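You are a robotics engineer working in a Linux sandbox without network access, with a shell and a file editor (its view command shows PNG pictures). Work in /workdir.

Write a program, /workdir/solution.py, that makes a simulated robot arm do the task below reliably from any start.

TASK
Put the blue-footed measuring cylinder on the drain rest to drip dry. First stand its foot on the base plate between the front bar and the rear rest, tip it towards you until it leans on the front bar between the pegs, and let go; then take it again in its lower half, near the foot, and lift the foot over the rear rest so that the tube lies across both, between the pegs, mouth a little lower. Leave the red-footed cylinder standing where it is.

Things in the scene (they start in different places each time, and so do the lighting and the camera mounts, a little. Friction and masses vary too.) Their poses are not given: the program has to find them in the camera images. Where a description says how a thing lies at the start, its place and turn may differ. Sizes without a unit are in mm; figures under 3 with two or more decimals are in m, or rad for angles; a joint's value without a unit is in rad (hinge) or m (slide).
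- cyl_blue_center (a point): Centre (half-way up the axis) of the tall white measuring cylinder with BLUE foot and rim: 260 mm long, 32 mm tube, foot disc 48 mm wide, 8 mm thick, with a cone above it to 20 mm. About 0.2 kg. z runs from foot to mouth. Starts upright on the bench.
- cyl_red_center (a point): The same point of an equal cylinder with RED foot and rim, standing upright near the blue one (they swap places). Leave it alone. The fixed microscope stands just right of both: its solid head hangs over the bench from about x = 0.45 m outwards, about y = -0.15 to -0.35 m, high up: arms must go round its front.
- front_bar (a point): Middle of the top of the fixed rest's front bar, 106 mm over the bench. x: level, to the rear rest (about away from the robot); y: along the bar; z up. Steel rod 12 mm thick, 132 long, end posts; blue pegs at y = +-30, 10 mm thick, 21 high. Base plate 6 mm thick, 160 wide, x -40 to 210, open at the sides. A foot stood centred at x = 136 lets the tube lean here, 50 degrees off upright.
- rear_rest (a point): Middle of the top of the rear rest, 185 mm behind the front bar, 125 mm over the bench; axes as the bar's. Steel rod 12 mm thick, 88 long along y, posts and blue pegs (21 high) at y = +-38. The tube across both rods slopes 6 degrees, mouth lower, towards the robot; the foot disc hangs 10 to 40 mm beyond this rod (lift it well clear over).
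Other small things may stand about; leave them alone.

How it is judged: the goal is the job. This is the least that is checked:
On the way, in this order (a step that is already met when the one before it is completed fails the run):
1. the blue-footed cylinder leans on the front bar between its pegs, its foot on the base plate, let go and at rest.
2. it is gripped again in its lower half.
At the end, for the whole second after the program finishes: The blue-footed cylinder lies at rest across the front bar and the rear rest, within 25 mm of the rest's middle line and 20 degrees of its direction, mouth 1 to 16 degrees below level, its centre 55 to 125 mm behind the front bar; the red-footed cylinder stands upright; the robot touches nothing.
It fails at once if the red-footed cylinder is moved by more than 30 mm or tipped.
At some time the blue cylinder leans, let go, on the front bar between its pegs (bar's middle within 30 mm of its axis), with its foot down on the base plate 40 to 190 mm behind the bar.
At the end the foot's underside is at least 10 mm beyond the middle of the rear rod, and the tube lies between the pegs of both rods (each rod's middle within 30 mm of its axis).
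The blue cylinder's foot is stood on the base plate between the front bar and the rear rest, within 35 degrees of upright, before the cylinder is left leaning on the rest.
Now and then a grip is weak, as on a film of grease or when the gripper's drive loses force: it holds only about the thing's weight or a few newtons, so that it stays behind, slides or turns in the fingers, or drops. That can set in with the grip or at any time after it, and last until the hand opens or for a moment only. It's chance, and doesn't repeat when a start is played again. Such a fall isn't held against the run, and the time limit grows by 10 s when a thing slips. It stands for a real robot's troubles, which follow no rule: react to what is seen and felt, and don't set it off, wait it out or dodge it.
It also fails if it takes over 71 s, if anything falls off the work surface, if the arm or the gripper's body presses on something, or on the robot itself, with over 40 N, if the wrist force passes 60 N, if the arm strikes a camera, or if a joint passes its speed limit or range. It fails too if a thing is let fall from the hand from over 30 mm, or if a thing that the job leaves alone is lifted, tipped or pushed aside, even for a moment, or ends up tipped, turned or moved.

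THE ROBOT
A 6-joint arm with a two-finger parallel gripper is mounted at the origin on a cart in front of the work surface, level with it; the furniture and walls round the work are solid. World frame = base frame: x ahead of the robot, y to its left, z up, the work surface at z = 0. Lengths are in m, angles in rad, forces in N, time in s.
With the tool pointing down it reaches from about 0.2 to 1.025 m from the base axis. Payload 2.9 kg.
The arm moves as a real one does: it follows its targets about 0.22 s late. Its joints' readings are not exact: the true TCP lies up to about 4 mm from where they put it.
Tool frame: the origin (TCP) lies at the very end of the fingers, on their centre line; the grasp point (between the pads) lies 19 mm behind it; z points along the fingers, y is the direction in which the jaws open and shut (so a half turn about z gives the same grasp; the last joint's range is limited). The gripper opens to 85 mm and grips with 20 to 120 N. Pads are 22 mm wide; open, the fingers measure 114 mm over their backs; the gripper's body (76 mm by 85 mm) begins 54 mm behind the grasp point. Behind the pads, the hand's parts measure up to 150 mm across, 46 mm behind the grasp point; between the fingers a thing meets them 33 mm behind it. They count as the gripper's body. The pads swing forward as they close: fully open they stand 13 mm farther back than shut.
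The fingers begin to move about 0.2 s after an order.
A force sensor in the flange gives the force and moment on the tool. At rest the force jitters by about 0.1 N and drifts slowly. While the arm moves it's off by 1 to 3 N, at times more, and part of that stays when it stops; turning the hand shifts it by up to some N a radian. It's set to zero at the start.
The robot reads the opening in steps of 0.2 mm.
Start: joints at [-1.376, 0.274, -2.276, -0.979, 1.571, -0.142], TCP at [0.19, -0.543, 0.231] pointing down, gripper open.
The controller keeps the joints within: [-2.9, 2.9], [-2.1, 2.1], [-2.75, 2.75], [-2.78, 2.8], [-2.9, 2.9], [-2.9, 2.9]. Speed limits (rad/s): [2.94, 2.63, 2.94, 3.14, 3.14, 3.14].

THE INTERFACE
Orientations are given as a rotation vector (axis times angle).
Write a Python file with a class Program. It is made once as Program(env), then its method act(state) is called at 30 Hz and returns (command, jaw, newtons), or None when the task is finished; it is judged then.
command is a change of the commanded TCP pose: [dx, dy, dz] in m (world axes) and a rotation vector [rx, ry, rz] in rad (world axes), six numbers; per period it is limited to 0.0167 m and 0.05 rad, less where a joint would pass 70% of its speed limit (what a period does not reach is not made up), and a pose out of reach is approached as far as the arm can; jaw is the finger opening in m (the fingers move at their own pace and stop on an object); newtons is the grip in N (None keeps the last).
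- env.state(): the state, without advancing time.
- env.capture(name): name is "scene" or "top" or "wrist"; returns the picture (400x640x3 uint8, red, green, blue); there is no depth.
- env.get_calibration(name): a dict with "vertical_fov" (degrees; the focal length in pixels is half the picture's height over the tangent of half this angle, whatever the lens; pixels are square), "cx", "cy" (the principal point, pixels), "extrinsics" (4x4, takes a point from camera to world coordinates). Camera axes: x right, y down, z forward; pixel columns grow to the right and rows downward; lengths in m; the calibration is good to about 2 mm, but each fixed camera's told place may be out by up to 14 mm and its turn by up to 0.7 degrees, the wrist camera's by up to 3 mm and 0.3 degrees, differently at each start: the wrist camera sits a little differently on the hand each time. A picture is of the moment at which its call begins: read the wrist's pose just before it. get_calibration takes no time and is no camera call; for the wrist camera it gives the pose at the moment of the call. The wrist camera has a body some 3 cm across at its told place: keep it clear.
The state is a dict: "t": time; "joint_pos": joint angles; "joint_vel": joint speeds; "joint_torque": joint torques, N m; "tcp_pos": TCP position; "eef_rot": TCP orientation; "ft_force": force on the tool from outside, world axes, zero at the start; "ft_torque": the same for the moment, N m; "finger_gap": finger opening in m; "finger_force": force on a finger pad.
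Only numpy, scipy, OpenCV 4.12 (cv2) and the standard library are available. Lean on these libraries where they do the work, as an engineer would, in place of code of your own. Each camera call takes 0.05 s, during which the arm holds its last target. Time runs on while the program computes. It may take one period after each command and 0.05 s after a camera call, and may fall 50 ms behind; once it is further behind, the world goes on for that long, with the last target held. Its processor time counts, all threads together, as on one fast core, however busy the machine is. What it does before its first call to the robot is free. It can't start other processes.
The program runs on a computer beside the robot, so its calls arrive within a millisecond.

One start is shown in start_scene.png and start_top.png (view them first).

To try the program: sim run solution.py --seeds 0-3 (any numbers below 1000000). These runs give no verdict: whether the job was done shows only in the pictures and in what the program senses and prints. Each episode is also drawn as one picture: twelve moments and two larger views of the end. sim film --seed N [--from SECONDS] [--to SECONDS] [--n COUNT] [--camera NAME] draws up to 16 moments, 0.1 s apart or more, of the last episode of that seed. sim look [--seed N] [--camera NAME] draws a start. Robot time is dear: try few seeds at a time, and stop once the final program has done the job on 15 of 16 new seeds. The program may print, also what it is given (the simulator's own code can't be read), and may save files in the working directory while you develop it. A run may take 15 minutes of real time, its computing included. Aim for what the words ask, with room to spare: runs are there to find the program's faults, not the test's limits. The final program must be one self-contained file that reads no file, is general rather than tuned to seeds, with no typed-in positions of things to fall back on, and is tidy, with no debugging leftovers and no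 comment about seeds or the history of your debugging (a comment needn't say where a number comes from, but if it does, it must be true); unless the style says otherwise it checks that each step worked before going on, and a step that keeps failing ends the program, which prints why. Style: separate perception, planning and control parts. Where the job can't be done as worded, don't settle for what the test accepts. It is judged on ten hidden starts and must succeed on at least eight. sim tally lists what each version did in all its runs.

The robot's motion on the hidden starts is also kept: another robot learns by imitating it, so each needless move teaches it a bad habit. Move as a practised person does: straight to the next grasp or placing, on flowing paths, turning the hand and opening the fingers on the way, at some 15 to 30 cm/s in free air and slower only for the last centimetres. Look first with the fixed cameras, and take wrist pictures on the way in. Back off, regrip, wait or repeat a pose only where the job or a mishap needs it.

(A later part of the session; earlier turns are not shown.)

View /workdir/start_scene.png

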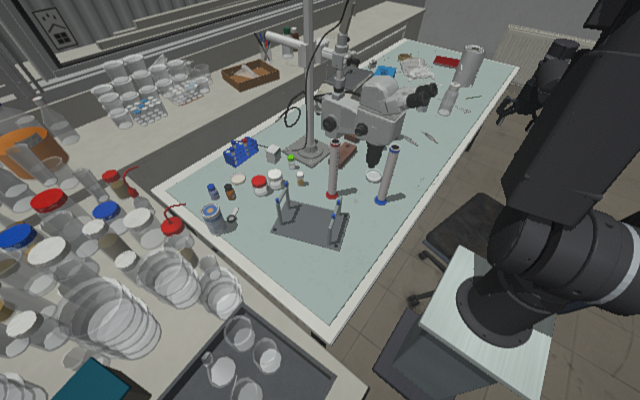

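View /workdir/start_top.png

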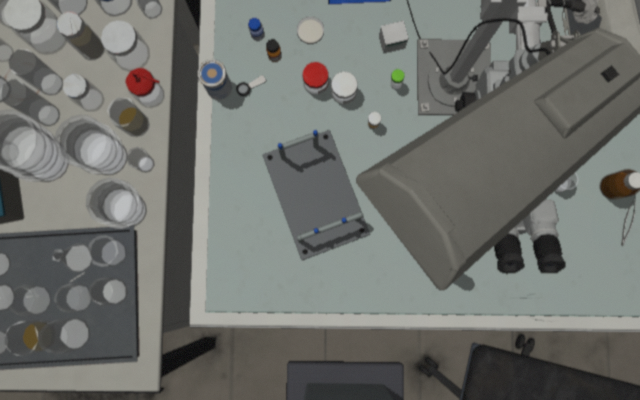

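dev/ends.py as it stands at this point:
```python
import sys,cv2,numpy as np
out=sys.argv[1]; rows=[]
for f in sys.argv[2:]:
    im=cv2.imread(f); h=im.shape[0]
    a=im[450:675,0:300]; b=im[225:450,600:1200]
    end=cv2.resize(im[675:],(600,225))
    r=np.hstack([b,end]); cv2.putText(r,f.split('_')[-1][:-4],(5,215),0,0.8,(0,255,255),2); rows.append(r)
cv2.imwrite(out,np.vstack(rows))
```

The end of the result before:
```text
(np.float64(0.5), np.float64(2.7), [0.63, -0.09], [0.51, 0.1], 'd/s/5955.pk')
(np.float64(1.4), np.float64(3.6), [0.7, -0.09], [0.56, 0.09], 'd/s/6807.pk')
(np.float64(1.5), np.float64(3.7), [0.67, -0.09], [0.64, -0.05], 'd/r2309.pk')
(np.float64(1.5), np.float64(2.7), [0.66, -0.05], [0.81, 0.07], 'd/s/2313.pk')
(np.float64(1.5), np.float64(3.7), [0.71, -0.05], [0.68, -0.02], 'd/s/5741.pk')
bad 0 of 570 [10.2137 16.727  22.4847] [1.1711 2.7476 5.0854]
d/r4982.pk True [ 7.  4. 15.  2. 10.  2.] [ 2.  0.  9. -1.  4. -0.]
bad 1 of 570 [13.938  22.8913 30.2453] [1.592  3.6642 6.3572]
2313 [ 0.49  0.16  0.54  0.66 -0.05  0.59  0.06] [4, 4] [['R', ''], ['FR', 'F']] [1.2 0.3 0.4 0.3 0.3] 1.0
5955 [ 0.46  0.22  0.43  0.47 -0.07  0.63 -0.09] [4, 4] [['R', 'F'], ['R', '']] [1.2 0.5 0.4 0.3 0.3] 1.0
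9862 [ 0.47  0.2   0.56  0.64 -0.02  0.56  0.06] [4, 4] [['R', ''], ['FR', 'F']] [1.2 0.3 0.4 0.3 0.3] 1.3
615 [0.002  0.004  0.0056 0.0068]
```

```bash
cd /workdir && python3 -m pyflakes solution.py; awk 'length>112' solution.py; diff dev/solution_v2.py solution.py | grep -c . ; sed -n 180,205p solution.py; sed -n '/    # Searching/,/def _possible_feet/p' solution.py; md5sum solution.py; sim run solution.py --seeds 203 | tee d/l0.txt | grep -v drawn;  sim run solution.py --seeds 400-404 | tee d/last.txt | grep -v drawn; python3 dev/ends.py pics/e4.png $(cat d/l0.txt d/last.txt | grep -o '/workdir/pics/film[^ ]*png')
```

View /workdir/pics/e4.png

```text
137
    if support == "standing":
        return [foot[2] - floor_height(foot), LENGTH * axis[0], LENGTH * axis[1]]
    if support == "leaning":
        return [under_foot, rod_gap(foot, axis, FRONT_BAR)]
    if support == "across":
        return [rod_gap(foot, axis, FRONT_BAR), rod_gap(foot, axis, REAR_ROD)]
    if support == "propped":          # on the front bar, with the foot caught against the rear rod
        return [rod_gap(foot, axis, FRONT_BAR)]
    if support == "lying":
        mouth = foot + LENGTH * axis
        return [under_foot, mouth[2] - TUBE_R - floor_height(mouth)]
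    return []


class Scene:
    """Running least-squares estimate of the things' poses and the cameras' errors.

    The state holds the rest (x, y, yaw), the bench's height as the arm reads it, the red
    cylinder (x, y), the blue one (foot, and two tilts away from self.blue_turn) and a shift
    and a turn for each camera.
    """

    REST, LEVEL, RED, BLUE, MOUNTS = slice(0, 3), 3, slice(4, 6), slice(6, 11), slice(11, 29)

    def __init__(self, views):
        fixed, wrist = [0.008] * 3 + [0.007] * 3, [0.0017] * 3 + [0.003] * 3
    # Searching

    def _search_rest(self, view):
        """The best fit of the pegs' pattern in one view, as (score, (x, y, yaw), matches)."""
        fits = [(0.0, None, [])]
        for right, left in (PEGS[:2], PEGS[2:]):
            for a, b in permutations(self._at_height(view, view.blobs["blue"], right[2]), 2):
                yaw = np.arctan2(a[0] - b[0], b[1] - a[1])
                if abs(np.linalg.norm(a - b) - (left - right)[1]) < 0.012 and abs(yaw) < 1.3:
                    origin = (a + b) / 2 - transform(frame([0, 0, 0], yaw), (right + left) / 2)
                    matches = list(self._match_pegs(view, frame(origin, yaw), 0.018))
                    fits.append((self._score(matches, 0.018), np.r_[origin[:2], yaw], matches))
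        return max(fits, key=lambda fit: fit[0])

    def _locate_rest(self, views):
        """Searches each view by itself, as the cameras may disagree by a peg's spacing, then fits all."""
        fits = [self._search_rest(view) for view in views]
        _, best, matches = max(fits, key=lambda fit: fit[0])
        if len(matches) < 3:
            raise Failure("the drain rest's pegs were not found")
        self.state[self.REST] = best
        self._fit([(view, "pegs", peg, *match[:2]) for view, (_, place, matches) in zip(views, fits)
                   if len(matches) >= 3 and np.abs(place - best).max() < 0.1 for peg, match in matches])

    def _search_standing(self, views, colour):
        loose = [(view, self._loose_blobs(view, colour)) for view in views]
        poses, into_rest = [], np.linalg.inv(self.rest)
        for (view, blobs), marker in product(loose, (FOOT, RIM)):
            for point in self._at_height(view, blobs, marker.height):
                centre, _ = marker.seen_from(view.pose[:3, 3] - point + marker.height * UP)
                if plate_margin(transform(into_rest, point)) < 0:
                    poses.append(frame([*(point - centre)[:2], 0.0]))

        def bonus(pose):
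            """Credit for a likely place, and for any colour where a marker may be partly hidden."""
            ends = transform(pose, [FOOT.height * UP, RIM.height * UP])
            glimpses = sum((cdist(self._project(view, ends, self.state)[0], blobs[:, :2]) < 7).any(1).sum()
                           for view, blobs in loose)
            return 0.5 * glimpses + 0.7 * (BESIDE_MICROSCOPE[0] < pose[1, 3] < BESIDE_MICROSCOPE[1])

        pose, score = self._best_cylinder(loose, poses, 0.012, bonus)
        if score < 1.6:
            raise Failure(f"the {colour}-footed cylinder was not found")
        return pose

    def _possible_feet(self, loose):
f1ce47a93639e82fa389a268ae935808  solution.py
seed 203: ran (16.49 s, 0.11 s of it while the program computed)
  peaks (forces smoothed over 0.04 s; joint_speed as a share of its limit): {'wrist_N': 28.33, 'joint_speed': 0.46}
1 run
seed 400: ran (16.52 s, 0.11 s of it while the program computed)
  peaks (forces smoothed over 0.04 s; joint_speed as a share of its limit): {'wrist_N': 24.88, 'joint_speed': 0.46}
seed 401: ran (18.32 s, 0.07 s of it while the program computed)
  peaks (forces smoothed over 0.04 s; joint_speed as a share of its limit): {'wrist_N': 18.73, 'joint_speed': 0.46}
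seed 402: ran (16.91 s, 0.16 s of it while the program computed)
  peaks (forces smoothed over 0.04 s; joint_speed as a share of its limit): {'wrist_N': 27.15, 'joint_speed': 0.46}
seed 403: ran (19.07 s, 0.05 s of it while the program computed)
  peaks (forces smoothed over 0.04 s; joint_speed as a share of its limit): {'wrist_N': 28.54, 'joint_speed': 0.46}
seed 404: ran (16.97 s, 0.05 s of it while the program computed)
  peaks (forces smoothed over 0.04 s; joint_speed as a share of its limit): {'wrist_N': 24.34, 'joint_speed': 0.46}
5 run
```

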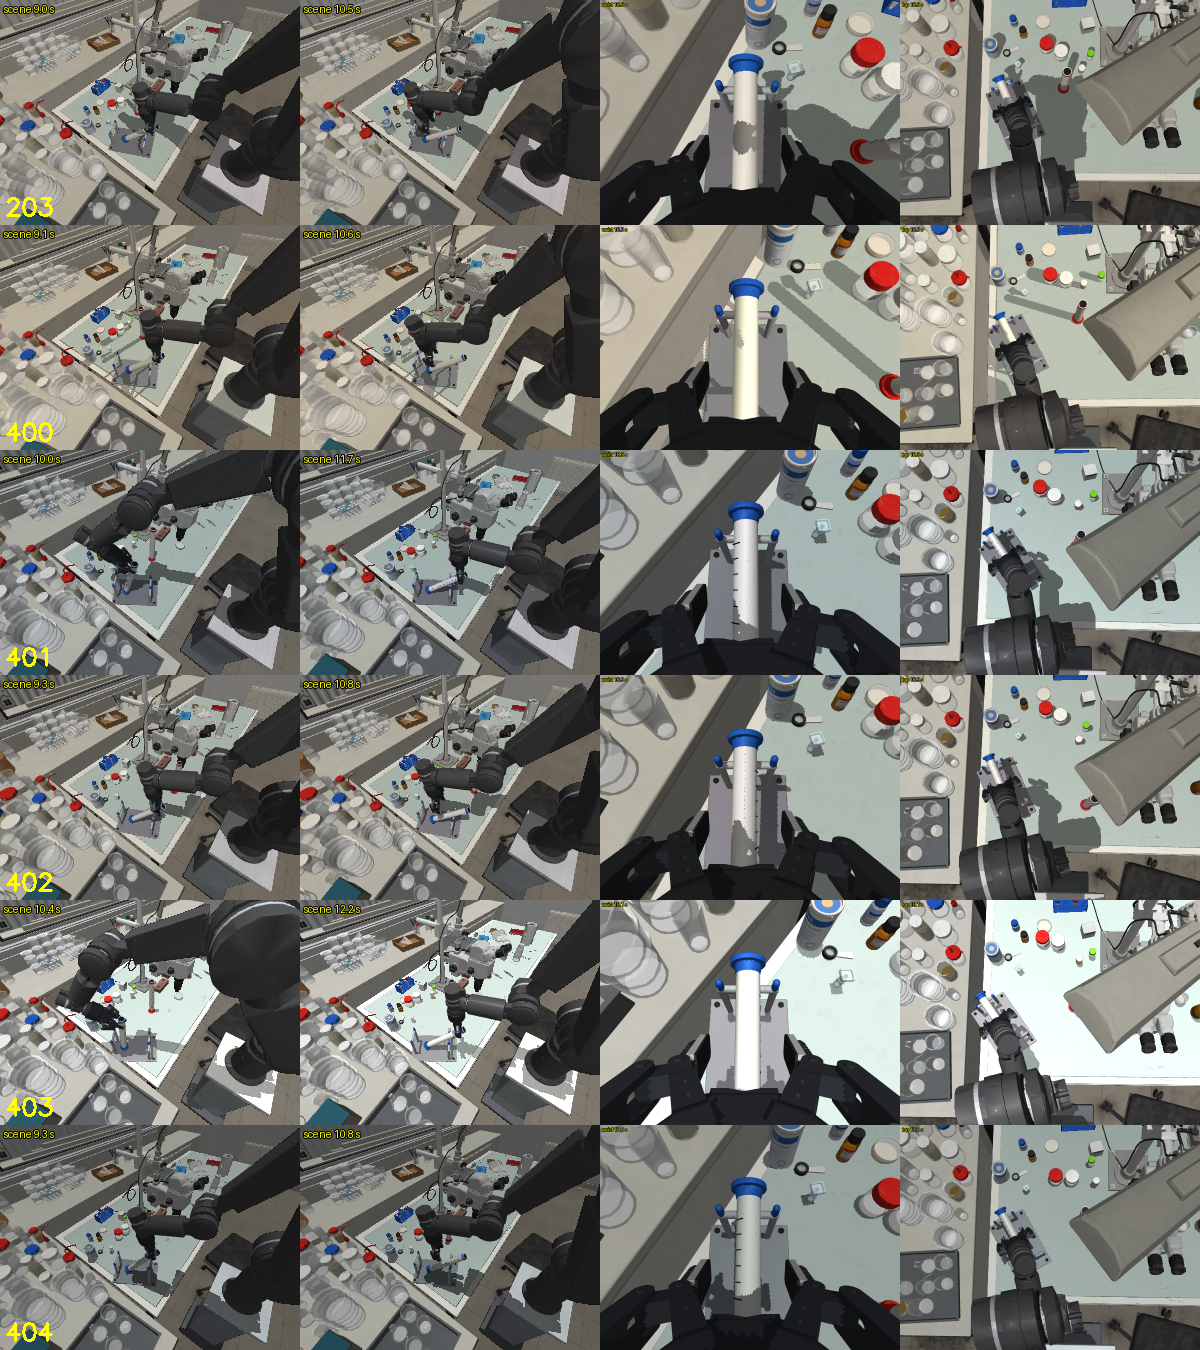

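```bash
cd /workdir && cp d/last.txt d/l1.txt; sed -i 's/b=im\[225:450,600:1200\]/b=np.hstack([im[0:225,0:300],im[225:450,900:1200],im[450:675,900:1200]])/' dev/ends.py; sim run solution.py --seeds 405-410 | tee d/l2.txt | grep -v drawn; python3 dev/ends.py pics/e5.png $(grep -o '/workdir/pics/film[^ ]*png' d/l2.txt)
```

View /workdir/pics/e5.png

```text
seed 405: ran (38.16 s, 0.96 s of it while the program computed)
  peaks (forces smoothed over 0.04 s; joint_speed as a share of its limit): {'wrist_N': 25.15, 'joint_speed': 0.49}
  printed:
    At 4.5 s the grip below the mouth did not take; looking at the cylinder again.
    At 14.2 s the grip below the mouth did not take; looking at the cylinder again.
seed 406: ran (19.55 s)
  peaks (forces smoothed over 0.04 s; joint_speed as a share of its limit): {'wrist_N': 14.25, 'joint_speed': 0.46}
seed 407: ran (19.65 s)
  peaks (forces smoothed over 0.04 s; joint_speed as a share of its limit): {'wrist_N': 17.38, 'joint_speed': 0.46}
seed 408: ran (17.3 s, 0.1 s of it while the program computed)
  peaks (forces smoothed over 0.04 s; joint_speed as a share of its limit): {'wrist_N': 19.17, 'joint_speed': 0.46}
seed 409: ran (17.17 s, 0.11 s of it while the program computed)
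  peaks (forces smoothed over 0.04 s; joint_speed as a share of its limit): {'wrist_N': 26.69, 'joint_speed': 0.46}
seed 410: ran (16.47 s, 0.1 s of it while the program computed)
  peaks (forces smoothed over 0.04 s; joint_speed as a share of its limit): {'wrist_N': 30.63, 'joint_speed': 0.46}
6 run
```

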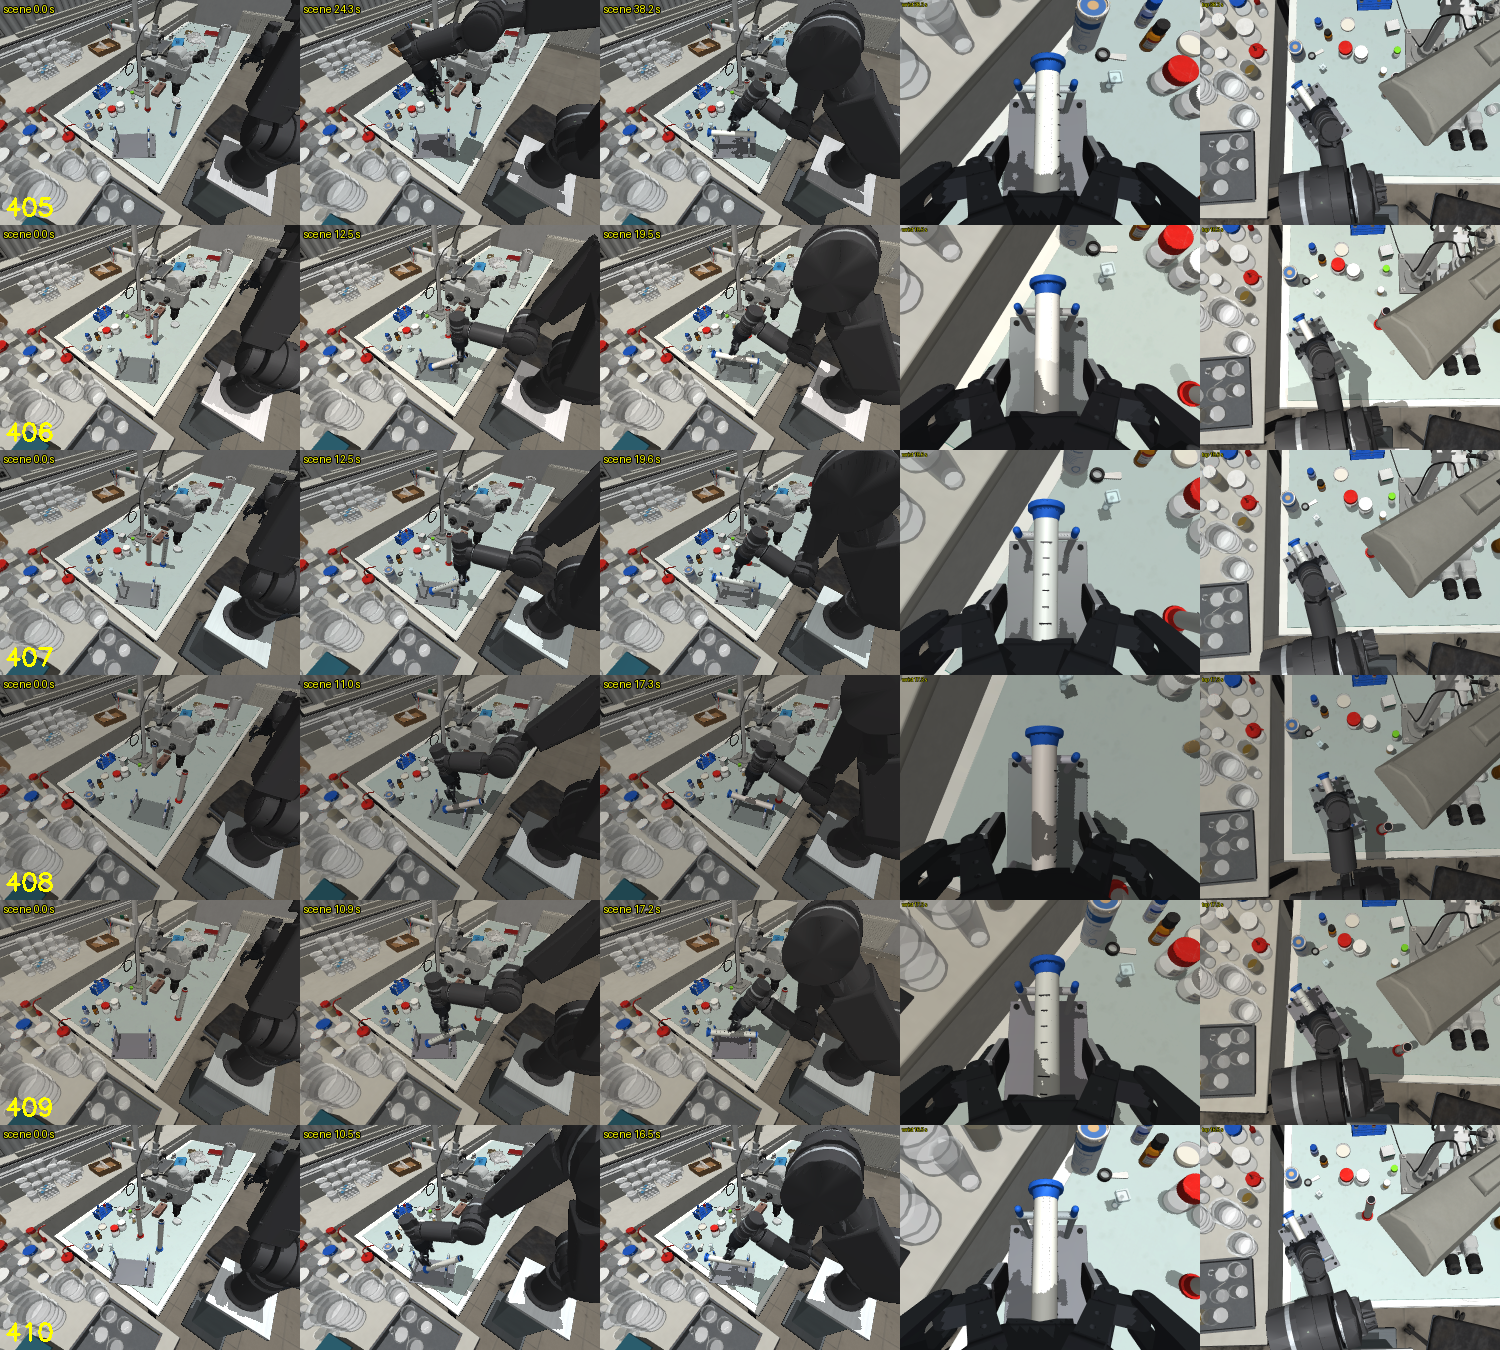

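```bash
cd /workdir && cp $(sim film --seed 405 --from 3.2 --to 6.2 --n 16 --camera wrist | awk '{print $2}') pics/cur2.png; cp $(sim film --seed 405 --from 4 --to 28 --n 16 --camera scene | awk '{print $2}') pics/cur.png
```

View /workdir/pics/cur2.png

View /workdir/pics/cur.png

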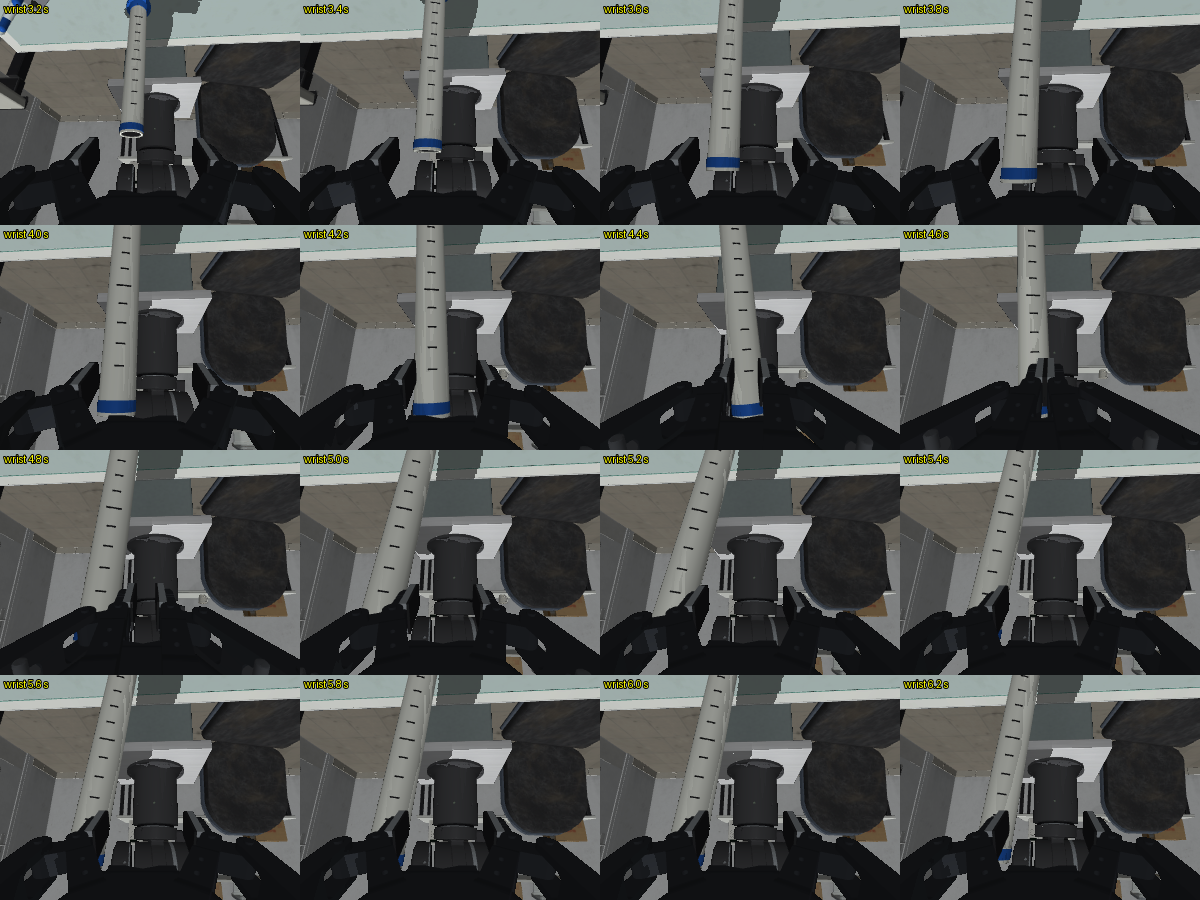

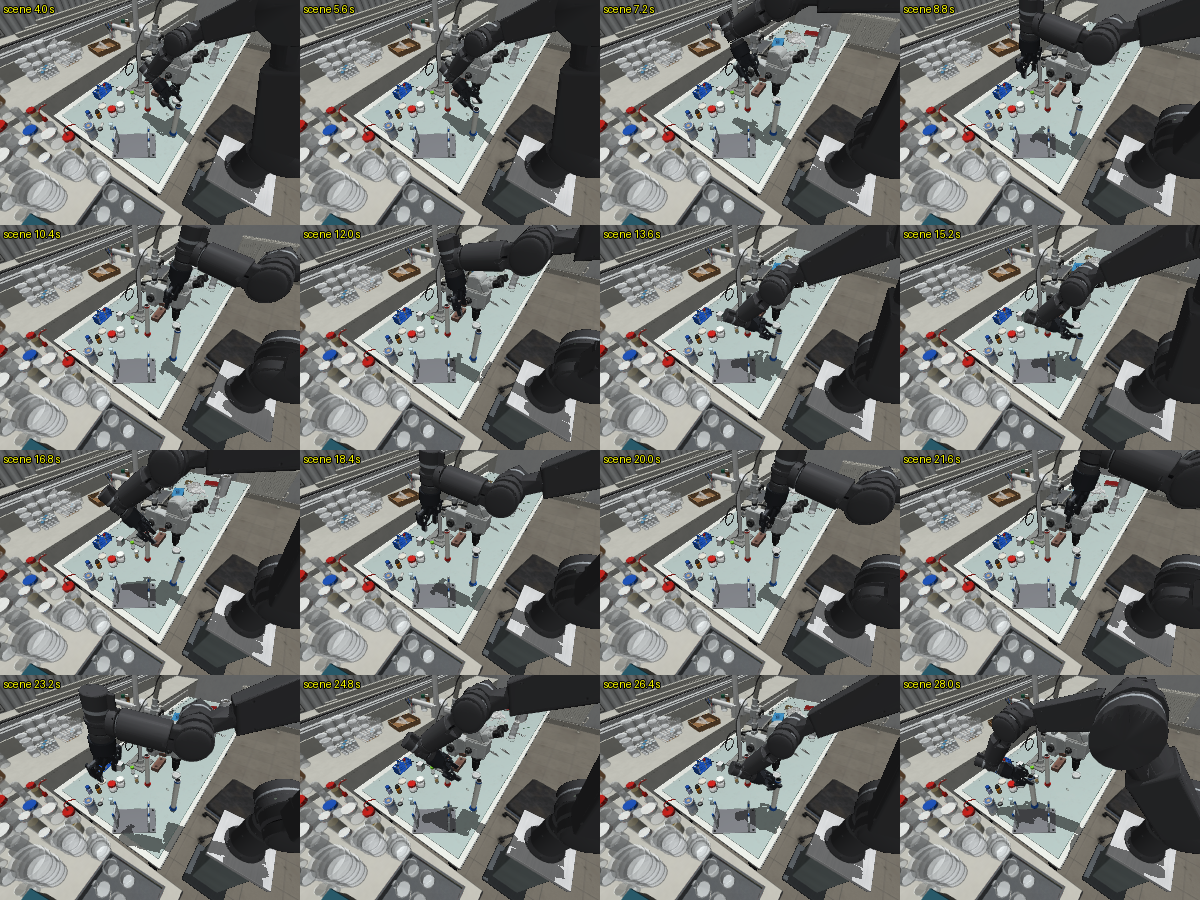

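```bash
cd /workdir && cp dev/log.py dev/short.py && cat >> dev/short.py <<'E'
    def fault(s,st,c): return None if c[1]<.01 else c
E
sim run dev/short.py --seeds 405 | tee d/x.txt; ID=$(grep -o 'ID [0-9]*' d/x.txt | cut -c4-); cat > dev/qa.py <<'E'
from dev.replay import *
import sys
i=sys.argv[1]
of=S.Scene._fit
def fit(self,s,sup=None):
    a=[(x[0].camera,x[1],round(x[2][2],2),x[3].round().tolist(),round(x[4],1)) for x in s];k=of(self,s,sup);print(a,'kept',len(k));print('   ',self.state[:11].round(3),(self.state[11:]*1e3).round(0));return k
S.Scene._fit=fit
replay(i);sheet(i,c=4,k=.55)
E
python3 -m dev.qa $ID
```

View /workdir/d/a.png

```text
seed 405: ran (5.13 s, 0.07 s of it while the program computed)
  peaks (forces smoothed over 0.04 s; joint_speed as a share of its limit): {'wrist_N': 1.83, 'joint_speed': 0.49}
  printed:
    ID 4039
    end 3.825 standing [-0.156  -0.0856 -0.0001] [ 0.0001 -0.0005  1.    ] 
seed 405 drawn, picture: /workdir/pics/film_118_405.png
1 run
[(0, 'pegs', np.float64(0.12), [316.0, 229.0], np.float64(0.8)), (0, 'pegs', np.float64(0.12), [316.0, 246.0], np.float64(0.7)), (0, 'pegs', np.float64(0.13), [255.0, 225.0], np.float64(0.9)), (0, 'pegs', np.float64(0.13), [251.0, 247.0], np.float64(0.8)), (1, 'pegs', np.float64(0.12), [284.0, 217.0], np.float64(1.1)), (1, 'pegs', np.float64(0.12), [260.0, 235.0], np.float64(1.2)), (1, 'pegs', np.float64(0.13), [235.0, 139.0], np.float64(1.3)), (1, 'pegs', np.float64(0.13), [203.0, 160.0], np.float64(1.2))] kept 8
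    [ 0.502  0.159  0.613 -0.    -0.     0.     0.    -0.    -0.    -0.     0.   ] [ 2. -3.  0.  2.  1. -1. -3. -0.  0.  0. -3.  1.  0.  0.  0.  0.  0.  0.]
[(0, 'red', np.float64(0.01), [314.0, 192.0], np.float64(1.3)), (0, 'red', np.float64(0.25), [313.0, 143.0], np.float64(1.5)), (0, 'blue', np.float64(0.01), [360.0, 236.0], np.float64(1.3)), (0, 'blue', np.float64(0.25), [369.0, 189.0], np.float64(2.1)), (1, 'blue', np.float64(0.01), [345.0, 272.0], np.float64(1.8))] kept 5
    [ 0.502  0.159  0.613 -0.     0.673 -0.077  0.422  0.002 -0.    -0.    -0.   ] [ 2. -3. -0.  2.  1. -2. -3. -0.  0.  0. -3.  2.  0.  0.  0.  0.  0.  0.]
[] kept 0
    [ 0.502  0.159  0.613 -0.     0.673 -0.077  0.422  0.002 -0.    -0.    -0.   ] [ 2. -3. -0.  2.  1. -2. -3. -0.  0.  0. -3.  2.  0.  0.  0.  0.  0.  0.]
[] kept 0
    [ 0.502  0.159  0.613 -0.     0.673 -0.077  0.422  0.002 -0.    -0.    -0.   ] [ 2. -3. -0.  2.  1. -2. -3. -0.  0.  0. -3.  2.  0.  0.  0.  0.  0.  0.]
[] kept 0
    [ 0.502  0.159  0.613 -0.     0.673 -0.077  0.422  0.002 -0.    -0.    -0.   ] [ 2. -3. -0.  2.  1. -2. -3. -0.  0.  0. -3.  2.  0.  0.  0.  0.  0.  0.]
[(2, 'blue', np.float64(0.25), [271.0, 34.0], np.float64(4.5))] kept 1
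    [ 0.519  0.148  0.615 -0.001  0.693 -0.091  0.441 -0.012 -0.001  0.     0.   ] [ -3. -12.   6.   9.  -2.  -3.   1.  -7.   1.   8.   2.   1.  -0.   1.   0.  -1.  -0.  -0.]
[] kept 0
    [ 0.519  0.148  0.615 -0.001  0.693 -0.091  0.441 -0.012 -0.001  0.     0.   ] [ -3. -12.   6.   9.  -2.  -3.   1.  -7.   1.   8.   2.   1.  -0.   1.   0.  -1.  -0.  -0.]
[] kept 0
    [ 0.519  0.148  0.615 -0.001  0.693 -0.091  0.441 -0.012 -0.001  0.     0.   ] [ -3. -12.   6.   9.  -2.  -3.   1.  -7.   1.   8.   2.   1.  -0.   1.   0.  -1.  -0.  -0.]
[] kept 0
    [ 0.519  0.148  0.615 -0.001  0.693 -0.091  0.441 -0.012 -0.001  0.     0.   ] [ -3. -12.   6.   9.  -2.  -3.   1.  -7.   1.   8.   2.   1.  -0.   1.   0.  -1.  -0.  -0.]
```

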